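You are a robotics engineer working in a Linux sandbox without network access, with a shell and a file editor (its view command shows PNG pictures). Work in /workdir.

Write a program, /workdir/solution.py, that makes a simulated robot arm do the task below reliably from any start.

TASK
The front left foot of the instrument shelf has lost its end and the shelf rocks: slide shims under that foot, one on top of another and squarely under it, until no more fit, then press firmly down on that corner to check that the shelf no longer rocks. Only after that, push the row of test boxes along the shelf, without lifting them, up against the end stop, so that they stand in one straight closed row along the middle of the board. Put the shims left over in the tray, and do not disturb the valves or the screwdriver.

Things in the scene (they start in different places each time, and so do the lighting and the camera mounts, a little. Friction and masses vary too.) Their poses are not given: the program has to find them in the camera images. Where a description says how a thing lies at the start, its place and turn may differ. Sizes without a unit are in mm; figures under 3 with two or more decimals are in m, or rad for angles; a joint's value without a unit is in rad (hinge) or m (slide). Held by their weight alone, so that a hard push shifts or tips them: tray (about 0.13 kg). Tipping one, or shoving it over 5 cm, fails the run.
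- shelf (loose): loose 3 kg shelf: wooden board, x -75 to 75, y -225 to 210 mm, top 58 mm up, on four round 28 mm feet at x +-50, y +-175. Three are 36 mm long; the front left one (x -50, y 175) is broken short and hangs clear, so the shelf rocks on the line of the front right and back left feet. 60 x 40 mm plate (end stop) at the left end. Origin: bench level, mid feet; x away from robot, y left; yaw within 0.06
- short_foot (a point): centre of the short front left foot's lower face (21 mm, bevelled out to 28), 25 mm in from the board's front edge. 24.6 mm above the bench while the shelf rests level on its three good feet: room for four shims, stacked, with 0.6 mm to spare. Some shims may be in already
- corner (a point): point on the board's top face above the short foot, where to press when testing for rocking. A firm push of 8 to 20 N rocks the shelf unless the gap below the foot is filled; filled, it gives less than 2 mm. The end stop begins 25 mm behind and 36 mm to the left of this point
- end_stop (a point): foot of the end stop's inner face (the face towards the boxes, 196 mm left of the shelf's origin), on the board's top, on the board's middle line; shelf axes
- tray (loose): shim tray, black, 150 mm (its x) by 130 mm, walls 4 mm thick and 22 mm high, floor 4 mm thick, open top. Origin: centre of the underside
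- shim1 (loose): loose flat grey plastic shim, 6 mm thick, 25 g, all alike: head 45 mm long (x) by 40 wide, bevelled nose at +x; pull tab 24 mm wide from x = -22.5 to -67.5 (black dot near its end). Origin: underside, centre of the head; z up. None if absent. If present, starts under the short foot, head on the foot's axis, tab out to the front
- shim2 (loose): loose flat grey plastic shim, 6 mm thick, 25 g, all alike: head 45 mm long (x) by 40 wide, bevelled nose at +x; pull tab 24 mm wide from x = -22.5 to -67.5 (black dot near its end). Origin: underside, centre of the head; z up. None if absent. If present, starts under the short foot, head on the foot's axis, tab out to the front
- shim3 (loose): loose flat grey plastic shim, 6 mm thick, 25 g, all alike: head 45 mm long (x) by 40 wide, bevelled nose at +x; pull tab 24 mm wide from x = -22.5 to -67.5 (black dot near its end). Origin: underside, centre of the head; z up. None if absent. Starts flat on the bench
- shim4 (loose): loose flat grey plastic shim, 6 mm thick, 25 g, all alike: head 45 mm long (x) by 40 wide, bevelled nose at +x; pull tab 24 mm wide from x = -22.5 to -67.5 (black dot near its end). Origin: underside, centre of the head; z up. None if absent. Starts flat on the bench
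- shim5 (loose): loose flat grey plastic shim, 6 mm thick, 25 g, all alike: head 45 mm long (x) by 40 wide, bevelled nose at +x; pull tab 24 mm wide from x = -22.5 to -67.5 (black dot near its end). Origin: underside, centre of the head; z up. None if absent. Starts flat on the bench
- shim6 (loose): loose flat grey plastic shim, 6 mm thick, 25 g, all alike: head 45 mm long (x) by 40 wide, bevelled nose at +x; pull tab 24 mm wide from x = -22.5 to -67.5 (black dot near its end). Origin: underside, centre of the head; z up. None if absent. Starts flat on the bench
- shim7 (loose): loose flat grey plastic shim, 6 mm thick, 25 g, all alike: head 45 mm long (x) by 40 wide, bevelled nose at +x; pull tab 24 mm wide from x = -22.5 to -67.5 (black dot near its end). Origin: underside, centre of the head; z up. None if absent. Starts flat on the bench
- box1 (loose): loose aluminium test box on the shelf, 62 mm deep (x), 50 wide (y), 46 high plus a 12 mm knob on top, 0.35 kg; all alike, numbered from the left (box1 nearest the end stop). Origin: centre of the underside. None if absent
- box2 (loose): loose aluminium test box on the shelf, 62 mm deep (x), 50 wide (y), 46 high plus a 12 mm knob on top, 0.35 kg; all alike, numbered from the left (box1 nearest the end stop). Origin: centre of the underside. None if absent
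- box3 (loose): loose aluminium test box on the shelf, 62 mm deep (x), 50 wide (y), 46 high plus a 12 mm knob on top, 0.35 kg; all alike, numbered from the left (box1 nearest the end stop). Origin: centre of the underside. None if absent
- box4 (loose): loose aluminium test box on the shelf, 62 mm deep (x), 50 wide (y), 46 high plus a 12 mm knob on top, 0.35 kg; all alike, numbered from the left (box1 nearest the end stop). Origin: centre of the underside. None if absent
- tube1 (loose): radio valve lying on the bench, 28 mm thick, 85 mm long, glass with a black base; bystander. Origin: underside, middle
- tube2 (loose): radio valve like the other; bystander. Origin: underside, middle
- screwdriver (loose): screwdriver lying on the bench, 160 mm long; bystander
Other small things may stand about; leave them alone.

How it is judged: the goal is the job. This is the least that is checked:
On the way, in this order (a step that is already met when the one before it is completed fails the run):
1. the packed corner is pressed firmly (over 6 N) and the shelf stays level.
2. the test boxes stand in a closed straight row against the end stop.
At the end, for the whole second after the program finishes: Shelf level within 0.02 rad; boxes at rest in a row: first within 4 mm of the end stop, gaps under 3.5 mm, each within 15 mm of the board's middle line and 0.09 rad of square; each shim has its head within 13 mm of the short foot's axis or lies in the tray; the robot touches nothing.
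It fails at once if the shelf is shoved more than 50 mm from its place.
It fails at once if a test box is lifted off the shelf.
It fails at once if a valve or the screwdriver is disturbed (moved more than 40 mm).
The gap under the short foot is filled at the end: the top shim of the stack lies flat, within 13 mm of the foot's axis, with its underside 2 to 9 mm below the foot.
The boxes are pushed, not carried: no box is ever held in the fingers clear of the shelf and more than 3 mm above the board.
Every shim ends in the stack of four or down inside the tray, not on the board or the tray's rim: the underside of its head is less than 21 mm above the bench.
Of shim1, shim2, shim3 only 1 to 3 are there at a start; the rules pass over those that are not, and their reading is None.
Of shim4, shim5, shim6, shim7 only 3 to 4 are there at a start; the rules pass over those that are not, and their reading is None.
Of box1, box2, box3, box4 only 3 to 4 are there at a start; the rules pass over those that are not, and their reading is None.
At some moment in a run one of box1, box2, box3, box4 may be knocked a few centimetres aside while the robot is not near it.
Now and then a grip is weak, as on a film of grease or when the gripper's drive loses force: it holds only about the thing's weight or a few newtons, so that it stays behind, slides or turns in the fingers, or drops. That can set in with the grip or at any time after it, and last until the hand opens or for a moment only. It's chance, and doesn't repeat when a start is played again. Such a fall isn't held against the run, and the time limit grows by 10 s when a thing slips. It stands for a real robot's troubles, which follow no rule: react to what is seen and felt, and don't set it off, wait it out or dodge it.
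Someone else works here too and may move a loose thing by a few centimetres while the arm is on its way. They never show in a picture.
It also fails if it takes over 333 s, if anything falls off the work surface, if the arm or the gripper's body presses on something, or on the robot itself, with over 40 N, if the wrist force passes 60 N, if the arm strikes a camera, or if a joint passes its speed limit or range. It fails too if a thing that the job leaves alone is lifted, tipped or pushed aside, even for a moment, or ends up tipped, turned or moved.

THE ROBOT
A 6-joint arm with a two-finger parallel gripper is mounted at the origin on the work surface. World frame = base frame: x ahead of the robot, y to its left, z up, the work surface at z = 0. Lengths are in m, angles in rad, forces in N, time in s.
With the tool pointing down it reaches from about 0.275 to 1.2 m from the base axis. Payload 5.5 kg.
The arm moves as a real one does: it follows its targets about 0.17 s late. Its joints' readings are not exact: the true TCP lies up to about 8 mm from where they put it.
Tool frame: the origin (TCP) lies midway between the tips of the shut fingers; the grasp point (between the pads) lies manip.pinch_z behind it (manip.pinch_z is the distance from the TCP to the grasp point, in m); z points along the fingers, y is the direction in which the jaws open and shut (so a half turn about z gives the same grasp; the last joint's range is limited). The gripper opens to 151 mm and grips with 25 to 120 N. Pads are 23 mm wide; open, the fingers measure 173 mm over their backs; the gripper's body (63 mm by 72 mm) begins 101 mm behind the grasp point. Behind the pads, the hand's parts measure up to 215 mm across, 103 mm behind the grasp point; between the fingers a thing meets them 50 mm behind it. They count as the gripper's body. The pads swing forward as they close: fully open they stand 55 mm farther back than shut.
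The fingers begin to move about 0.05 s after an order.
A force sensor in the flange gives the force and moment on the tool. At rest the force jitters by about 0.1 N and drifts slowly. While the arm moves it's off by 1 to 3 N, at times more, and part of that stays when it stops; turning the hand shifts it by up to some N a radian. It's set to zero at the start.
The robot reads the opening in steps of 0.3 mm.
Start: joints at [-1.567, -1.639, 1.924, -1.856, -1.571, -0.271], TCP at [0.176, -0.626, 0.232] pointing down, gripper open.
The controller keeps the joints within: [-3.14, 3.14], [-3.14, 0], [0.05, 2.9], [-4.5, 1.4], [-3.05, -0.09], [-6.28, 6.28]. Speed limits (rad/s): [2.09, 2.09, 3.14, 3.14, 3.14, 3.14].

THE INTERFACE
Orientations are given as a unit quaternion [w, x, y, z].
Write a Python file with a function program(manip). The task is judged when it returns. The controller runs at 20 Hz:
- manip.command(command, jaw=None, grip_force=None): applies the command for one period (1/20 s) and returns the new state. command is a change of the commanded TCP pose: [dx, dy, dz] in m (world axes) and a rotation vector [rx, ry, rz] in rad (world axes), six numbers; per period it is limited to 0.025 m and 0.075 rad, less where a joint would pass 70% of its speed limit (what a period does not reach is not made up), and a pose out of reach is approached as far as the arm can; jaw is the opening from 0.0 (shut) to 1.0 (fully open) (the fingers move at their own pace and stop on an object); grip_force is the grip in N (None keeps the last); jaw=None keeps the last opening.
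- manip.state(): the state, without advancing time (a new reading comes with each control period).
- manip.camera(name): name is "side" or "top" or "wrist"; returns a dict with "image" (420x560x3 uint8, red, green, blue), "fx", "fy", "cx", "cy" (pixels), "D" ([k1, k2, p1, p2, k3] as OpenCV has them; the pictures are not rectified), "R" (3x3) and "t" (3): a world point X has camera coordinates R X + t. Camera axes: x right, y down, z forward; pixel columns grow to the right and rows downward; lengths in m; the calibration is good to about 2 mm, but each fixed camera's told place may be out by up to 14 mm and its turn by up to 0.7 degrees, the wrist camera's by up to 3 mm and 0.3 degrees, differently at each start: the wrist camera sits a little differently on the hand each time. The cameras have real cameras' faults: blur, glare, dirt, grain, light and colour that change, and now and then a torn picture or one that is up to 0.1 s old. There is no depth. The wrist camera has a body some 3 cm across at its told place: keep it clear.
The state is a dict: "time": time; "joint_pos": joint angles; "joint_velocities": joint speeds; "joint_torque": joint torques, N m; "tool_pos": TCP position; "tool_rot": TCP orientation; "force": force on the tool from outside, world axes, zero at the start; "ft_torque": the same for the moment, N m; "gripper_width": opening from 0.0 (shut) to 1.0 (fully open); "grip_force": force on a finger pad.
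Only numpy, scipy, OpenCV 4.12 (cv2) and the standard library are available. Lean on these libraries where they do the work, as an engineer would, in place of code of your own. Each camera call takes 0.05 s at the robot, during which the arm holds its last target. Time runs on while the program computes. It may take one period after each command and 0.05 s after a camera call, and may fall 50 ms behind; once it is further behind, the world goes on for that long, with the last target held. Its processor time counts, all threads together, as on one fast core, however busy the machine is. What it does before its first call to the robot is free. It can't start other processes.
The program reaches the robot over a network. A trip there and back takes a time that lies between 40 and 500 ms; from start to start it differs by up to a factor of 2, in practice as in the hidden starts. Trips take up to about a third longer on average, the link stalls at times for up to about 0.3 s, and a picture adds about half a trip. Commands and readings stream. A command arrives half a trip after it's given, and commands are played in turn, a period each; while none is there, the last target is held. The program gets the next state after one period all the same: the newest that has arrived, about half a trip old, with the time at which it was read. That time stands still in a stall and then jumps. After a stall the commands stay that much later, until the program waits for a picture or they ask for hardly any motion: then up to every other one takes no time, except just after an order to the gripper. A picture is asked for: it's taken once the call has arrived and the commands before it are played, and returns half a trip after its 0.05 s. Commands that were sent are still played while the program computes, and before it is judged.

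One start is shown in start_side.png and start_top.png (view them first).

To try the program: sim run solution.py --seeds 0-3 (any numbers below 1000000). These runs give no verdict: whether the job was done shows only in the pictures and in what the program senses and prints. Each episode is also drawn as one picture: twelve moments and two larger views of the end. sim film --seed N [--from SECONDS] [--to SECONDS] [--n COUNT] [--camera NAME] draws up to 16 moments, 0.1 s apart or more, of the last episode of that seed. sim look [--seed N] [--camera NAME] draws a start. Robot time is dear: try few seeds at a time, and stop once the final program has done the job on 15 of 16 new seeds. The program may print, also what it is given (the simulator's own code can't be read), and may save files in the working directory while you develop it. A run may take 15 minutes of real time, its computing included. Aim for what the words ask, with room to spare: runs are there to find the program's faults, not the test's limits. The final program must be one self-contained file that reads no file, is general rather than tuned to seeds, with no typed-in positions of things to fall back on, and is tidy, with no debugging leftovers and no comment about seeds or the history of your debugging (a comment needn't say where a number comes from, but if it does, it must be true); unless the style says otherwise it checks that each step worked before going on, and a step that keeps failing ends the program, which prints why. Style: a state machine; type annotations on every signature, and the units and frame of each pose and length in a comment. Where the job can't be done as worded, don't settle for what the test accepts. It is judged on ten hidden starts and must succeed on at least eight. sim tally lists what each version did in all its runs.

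```bash
cd /workdir; ls -la; sim --help; nproc; python3 -c "import cv2,scipy,numpy;print(cv2.__version__,scipy.__version__,numpy.__version__)"
```

View /workdir/start_side.png

View /workdir/start_top.png

```text
total 476
drwxr-xr-x  3 agent agent   4096 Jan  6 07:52 .
drwxr-xr-x 23 root  root    4096 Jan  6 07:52 ..
drwxr-xr-x  2 agent agent   4096 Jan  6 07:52 pics
-rw-r--r--  1 agent agent 232809 Jan  1  1970 start_side.png
-rw-r--r--  1 agent agent 241535 Jan  1  1970 start_top.png
usage: sim [-h] {run,look,film,tally} ...

positional arguments:
  {run,look,film,tally}

options:
  -h, --help            show this help message and exit
4
4.12.0 1.16.1 2.3.5
```

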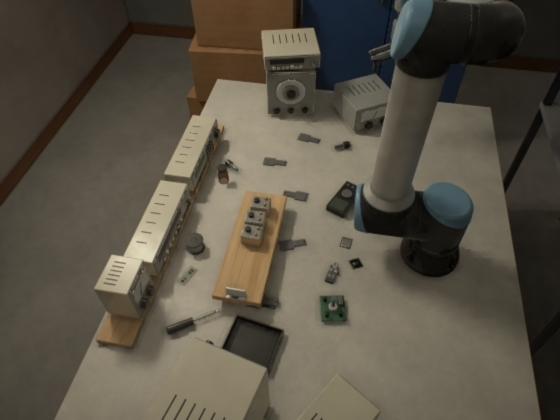

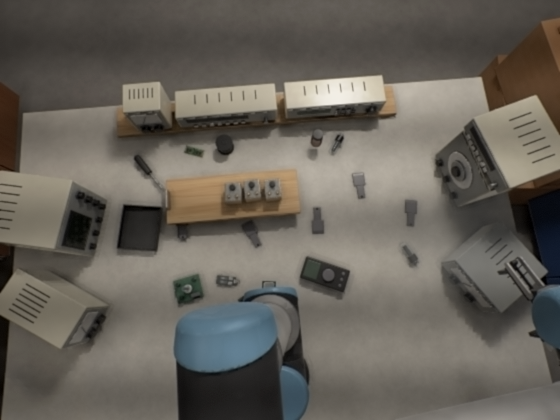

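```bash
cd /workdir; for c in run look film tally; do sim $c --help; done; sim tally; ls pics; sim look --seed 1; sim look --seed 2 --camera top; sim look --seed 1 --camera wrist
```

```text
usage: sim run [-h] [--seeds SEEDS] [--film] program

positional arguments:
  program

options:
  -h, --help     show this help message and exit
  --seeds SEEDS
  --film
usage: sim look [-h] [--seed SEED] [--camera CAMERA]

options:
  -h, --help       show this help message and exit
  --seed SEED
  --camera CAMERA
usage: sim film [-h] [--seed SEED] [--from START] [--to STOP] [--n N]
                [--camera CAMERA]

options:
  -h, --help       show this help message and exit
  --seed SEED
  --from START
  --to STOP
  --n N
  --camera CAMERA
usage: sim tally [-h] [program]

positional arguments:
  program

options:
  -h, --help  show this help message and exit
no runs yet
picture: /workdir/pics/look_1.png
picture: /workdir/pics/look_2.png
picture: /workdir/pics/look_3.png
```

View /workdir/pics/look_1.png

View /workdir/pics/look_2.png

View /workdir/pics/look_3.png

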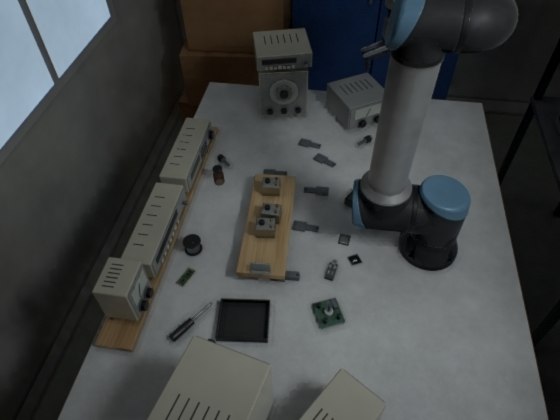

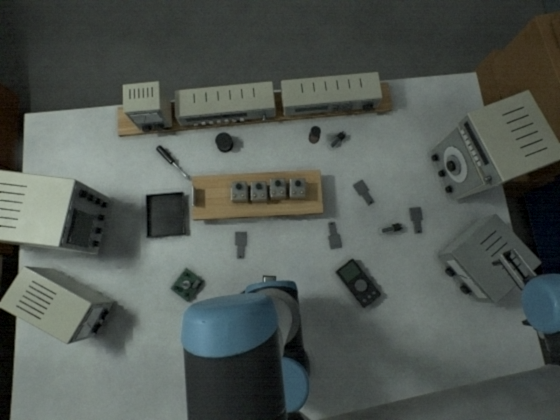

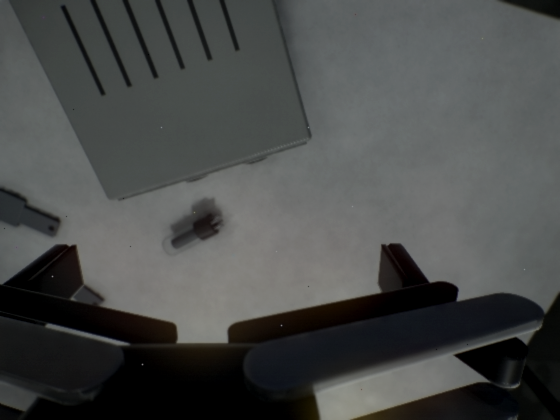

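```bash
cd /workdir; mkdir -p dev d; cat > dev/e0.py <<'E'
import numpy as np, cv2, pickle
def program(manip):
    s=manip.state(); print(s, manip.pinch_z, [a for a in dir(manip) if not a.startswith('_')])
    out={}
    for n in ['side','top','wrist']:
        c=manip.camera(n); out[n]=c
        print(n,{k:v for k,v in c.items() if k!='image'}, 'pos',-np.array(c['R']).T@c['t'], manip.state()['time'])
    out['s']=s
    pickle.dump(out,open('/workdir/d/e0.pkl','wb'))
E
sim run dev/e0.py --seeds 0
```

```text
seed 0: ran (2.13 s)
  peaks (forces smoothed over 0.04 s; joint_speed as a share of its limit): {'wrist_N': 0.04, 'joint_speed': 0.0}
  printed:
    {'time': 0.0, 'joint_pos': array([-1.56701616, -1.63870878,  1.92423081, -1.85629385, -1.5708015 ,
           -0.27104207]), 'joint_velocities': array([ 0.00169859, -0.00087137, -0.00271764, -0.00114497, -0.00177603,
           -0.0004199 ]), 'joint_torque': array([ 2.34161205e-02, -4.02577711e+01, -4.70759091e+01, -4.53753521e+00,
           -2.22233238e-02,  1.16140774e-02]), 'tool_pos': array([ 0.17636411, -0.62561257,  0.23199506]), 'tool_rot': array([-8.17436895e-06,  7.97300396e-01, -6.03582702e-01, -9.48824760e-06]), 'force': array([0., 0., 0.]), 'ft_torque': array([-3.75765233e-05, -5.28713688e-04,  3.19824408e-04]), 'grip_force': 0.0, 'gripper_width': 0.9991379310344828} 0.018 ['PlanningError', 'camera', 'command', 'pinch_z', 'state']
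    side {'fx': 468.57124999999996, 'fy': 468.57124999999996, 'cx': 279.5, 'cy': 209.5, 'D': array([0., 0., 0., 0., 0.]), 'R': array([[-0.98139219, -0.19107014,  0.0190148 ],
           [-0.1555643 ,  0.73313845, -0.66204816],
           [ 0.11255715, -0.65268692, -0.74922004]]), 't': array([0.47875881, 0.14619933, 1.53545892])} pos [0.31976667 0.98646612 1.23808409] 0.2
    top {'fx': 374.24333333333334, 'fy': 374.24333333333334, 'cx': 279.5, 'cy': 209.5, 'D': array([-0.05,  0.06,  0.  ,  0.  ,  0.  ]), 'R': array([[-0.03091162, -0.99951821, -0.00279796],
           [-0.97970279,  0.03085325, -0.19806698],
           [ 0.19805788, -0.0033814 , -0.98018449]]), 't': array([-0.03613854,  0.51067195,  1.17250906])} pos [ 0.26696497 -0.0479123   1.25032134] 0.475
    wrist {'fx': 370.06666666666666, 'fy': 370.06666666666666, 'cx': 279.15, 'cy': 204.13333333333333, 'D': array([0.0232, 0.    , 0.    , 0.    , 0.    ]), 'R': array([[-9.62269535e-01, -2.72097379e-01, -5.98460561e-04],
           [-2.56931152e-01,  9.07905879e-01,  3.31199784e-01],
           [-8.95752474e-02,  3.18857225e-01, -9.43560462e-01]]), 't': array([-0.02265393,  0.54757745,  0.67530834])} pos [ 0.17938143 -0.7186398   0.45582316] 0.75
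1 run
```

```bash
cd /workdir; for s in $(seq 3 14); do f=$(sim look --seed $s --camera top | awk '{print $2}'); cp $f d/top_$s.png; done; python3 -c "
import cv2,numpy as np
ims=[cv2.resize(cv2.imread(f'd/top_{s}.png')[100:330,90:480],None,fx=1.6,fy=1.6,interpolation=cv2.INTER_CUBIC) for s in range(3,15)]
cv2.imwrite('d/m.png',np.vstack([np.hstack(ims[i*3:i*3+3]) for i in range(4)]))
import pickle
o=pickle.load(open('d/e0.pkl','rb'))
def ortho(c,z):
    xs=np.arange(1.0,0.1,-0.001);ys=np.arange(0.7,-0.8,-0.001)
    X,Y=np.meshgrid(xs,ys,indexing='ij');P=np.stack([X,Y,0*X+z],-1).reshape(-1,3)
    p,_=cv2.projectPoints(P,cv2.Rodrigues(c['R'])[0],c['t'],np.array([[c['fx'],0,c['cx']],[0,c['fy'],c['cy']],[0,0,1]]),c['D'])
    p=p.reshape(*X.shape,2).astype('f4');im=cv2.remap(c['image'][...,::-1].copy(),p,None,cv2.INTER_CUBIC)
    for k in range(0,1500,100): cv2.line(im,(k,0),(k,900),(0,255,255),1);cv2.putText(im,'%.1f'%(0.7-k/1000),(k+2,14),0,.5,(0,255,255))
    for k in range(0,900,100): cv2.line(im,(0,k),(1500,k),(0,255,255),1);cv2.putText(im,'%.1f'%(1-k/1000),(2,k+28),0,.5,(0,255,255))
    return im
cv2.imwrite('d/o.png',ortho(o['top'],0))
"
```

View /workdir/d/m.png

View /workdir/d/o.png

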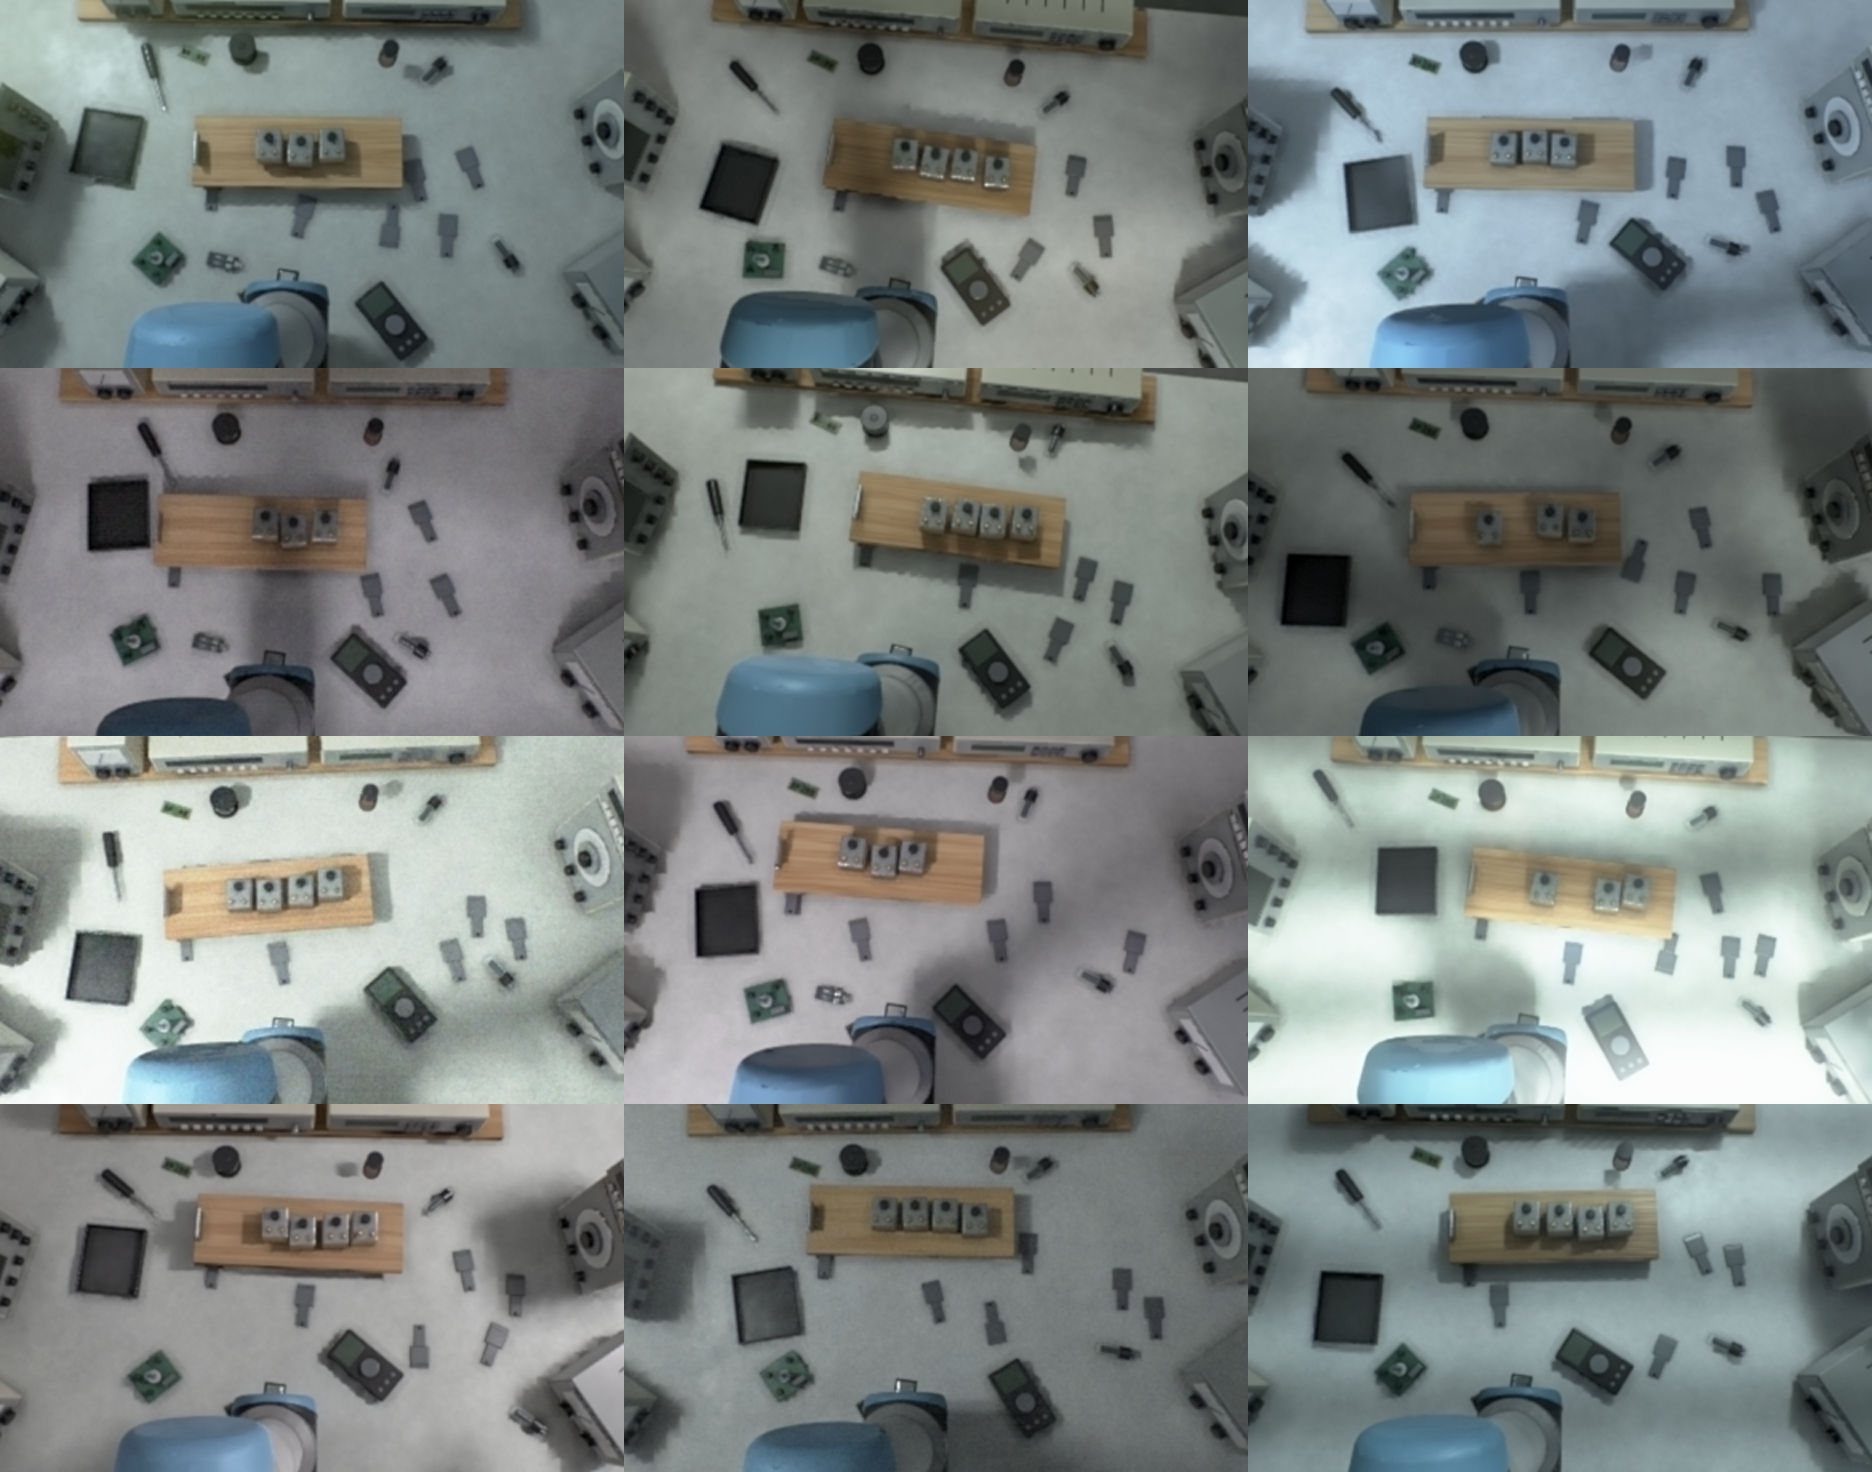

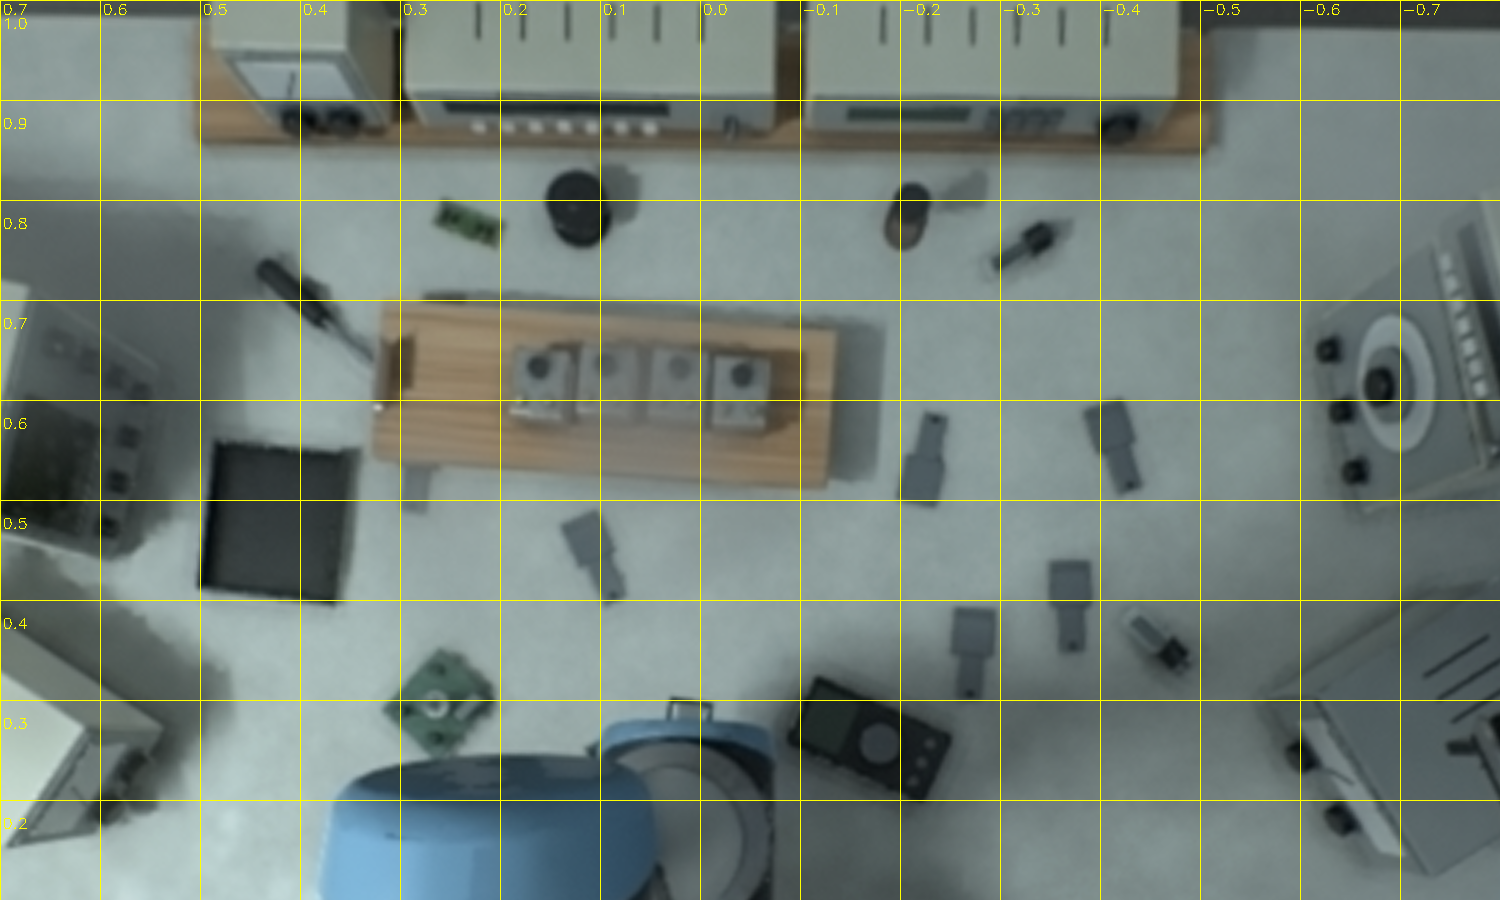

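```bash
cd /workdir; cat > dev/lib.py <<'E'
import numpy as np, cv2, pickle
from scipy.spatial.transform import Rotation as Ro
def rot(q): return Ro.from_quat([q[1],q[2],q[3],q[0]])
def down(yaw,tilt=0): return Ro.from_euler('z',yaw)*Ro.from_euler('y',tilt)*Ro.from_euler('x',np.pi)
class A:
    def __init__(s,m):
        s.m=m; s.s=m.state(); s.p=s.s['tool_pos'].copy(); s.r=rot(s.s['tool_rot']); s.log=[]; s.pics=[]
    def step(s,dp=np.zeros(3),dr=np.zeros(3),**k):
        s.s=s.m.command(np.r_[dp,dr],**k); s.p=s.p+dp; s.r=Ro.from_rotvec(dr)*s.r; s.log.append((s.p.copy(),s.s))
    def wait(s,t,**k):
        for i in range(int(t*20)): s.step(**k)
    def go(s,p,r=None,v=0.3,w=1.0,settle=True):
        p=np.array(p,float); r=s.r if r is None else r
        dp=p-s.p; dr=(r*s.r.inv()).as_rotvec()
        n=int(max(np.linalg.norm(dp)/v*1.5,np.linalg.norm(dr)/w*1.5,0.4)*20)
        u=np.linspace(0,1,n+1);u=np.diff(3*u*u-2*u**3)
        for f in u: s.step(dp*f,dr*f)
        if settle: s.wait(0.8)
    def pic(s,n='wrist',tag=''):
        c=s.m.camera(n); c['s']=s.m.state(); c['tag']=tag;c['n']=n; c['cmd']=s.p.copy(); s.pics.append(c); return c
    def save(s,f): pickle.dump((s.pics,s.log),open('/workdir/d/'+f,'wb'))
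E
cat dev/lib.py > dev/e1.py; cat >> dev/e1.py <<'E'
def program(m):
    a=A(m); a.pic('top'); a.pic('side')
    a.go(a.p+[0,0,.1],settle=False)
    a.go([.45,-.3,.25],down(0)); a.pic()
    a.go([.45,-.0,.25]); a.pic()
    a.go([.45,.28,.25]); a.pic()
    a.wait(1,jaw=0.3);a.pic()
    a.go([.45,.28,.2],down(np.pi/2),settle=False)
    a.go([.56,.28,.15],down(np.pi)); a.pic()
    a.go([.56,.05,.15]); a.pic()
    a.go([.65,.05,.15]); a.pic()
    a.go([.50,.28,.10]); a.pic()
    a.go([.48,.28,.04]); a.pic(); a.pic('side'); a.pic('top')
    a.go([.46,.28,.06],down(np.pi,-0.5)); a.pic(); a.pic('side')
    a.go([.44,.2,.06],down(np.pi))
    for j in (0.2,0.1,0):
        a.wait(1,jaw=j); a.pic()
    a.go([.44,.2,.015]); f0=a.s['force'].copy()
    for i in range(200):
        a.step(np.array([0,0,-.0002]))
        if a.s['force'][2]-f0[2]>3: break
    a.wait(1.5); a.pic();a.pic('side')
    a.go([.44,.2,.08]); a.wait(1,jaw=.3)
    a.go([.42,.1,.05]); a.pic()
    a.go([.42,.1,.05],down(np.pi/2)); a.pic(); a.pic('side')
    a.go([.42,.1,.05],down(0)); a.pic()
    a.save('e1.pkl')
E
sim run dev/e1.py --seeds 0
cat > dev/show.py <<'E'
import sys,pickle,cv2,numpy as np
pics=pickle.load(open(sys.argv[1],'rb'))[0]
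idx=eval(sys.argv[2]) if len(sys.argv)>2 else range(len(pics))
ims=[]
for i in idx:
    c=pics[i]; im=c['image'][...,::-1].copy()
    cv2.putText(im,f"{i} {c.get('tag','')} t={c['s']['time']:.1f}",(4,16),0,.55,(0,255,255),1); ims.append(im)
n=int(sys.argv[3]) if len(sys.argv)>3 else 3
while len(ims)%n: ims.append(ims[0]*0)
cv2.imwrite('/workdir/d/m.png',np.vstack([np.hstack(ims[i:i+n]) for i in range(0,len(ims),n)]))
E
python3 dev/show.py d/e1.pkl "range(2,14)"; cp d/m.png d/m1.png;  python3 dev/show.py d/e1.pkl "range(14,24)"
```

View /workdir/d/m1.png

View /workdir/d/m.png

```text
seed 0: stopped at 36.68 s: the force at the wrist passed 60 N (36.68 s)
  peaks (forces smoothed over 0.04 s; joint_speed as a share of its limit): {'wrist_N': 60.22, 'joint_speed': 0.35}
seed 0 drawn, picture: /workdir/pics/film_2_0.png
1 run
Traceback (most recent call last):
  File "/workdir/dev/show.py", line 2, in <module>
    pics=pickle.load(open(sys.argv[1],'rb'))[0]
                     ~~~~^^^^^^^^^^^^^^^^^^
FileNotFoundError: [Errno 2] No such file or directory: 'd/e1.pkl'
Traceback (most recent call last):
  File "/workdir/dev/show.py", line 2, in <module>
    pics=pickle.load(open(sys.argv[1],'rb'))[0]
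                     ~~~~^^^^^^^^^^^^^^^^^^
FileNotFoundError: [Errno 2] No such file or directory: 'd/e1.pkl'
```

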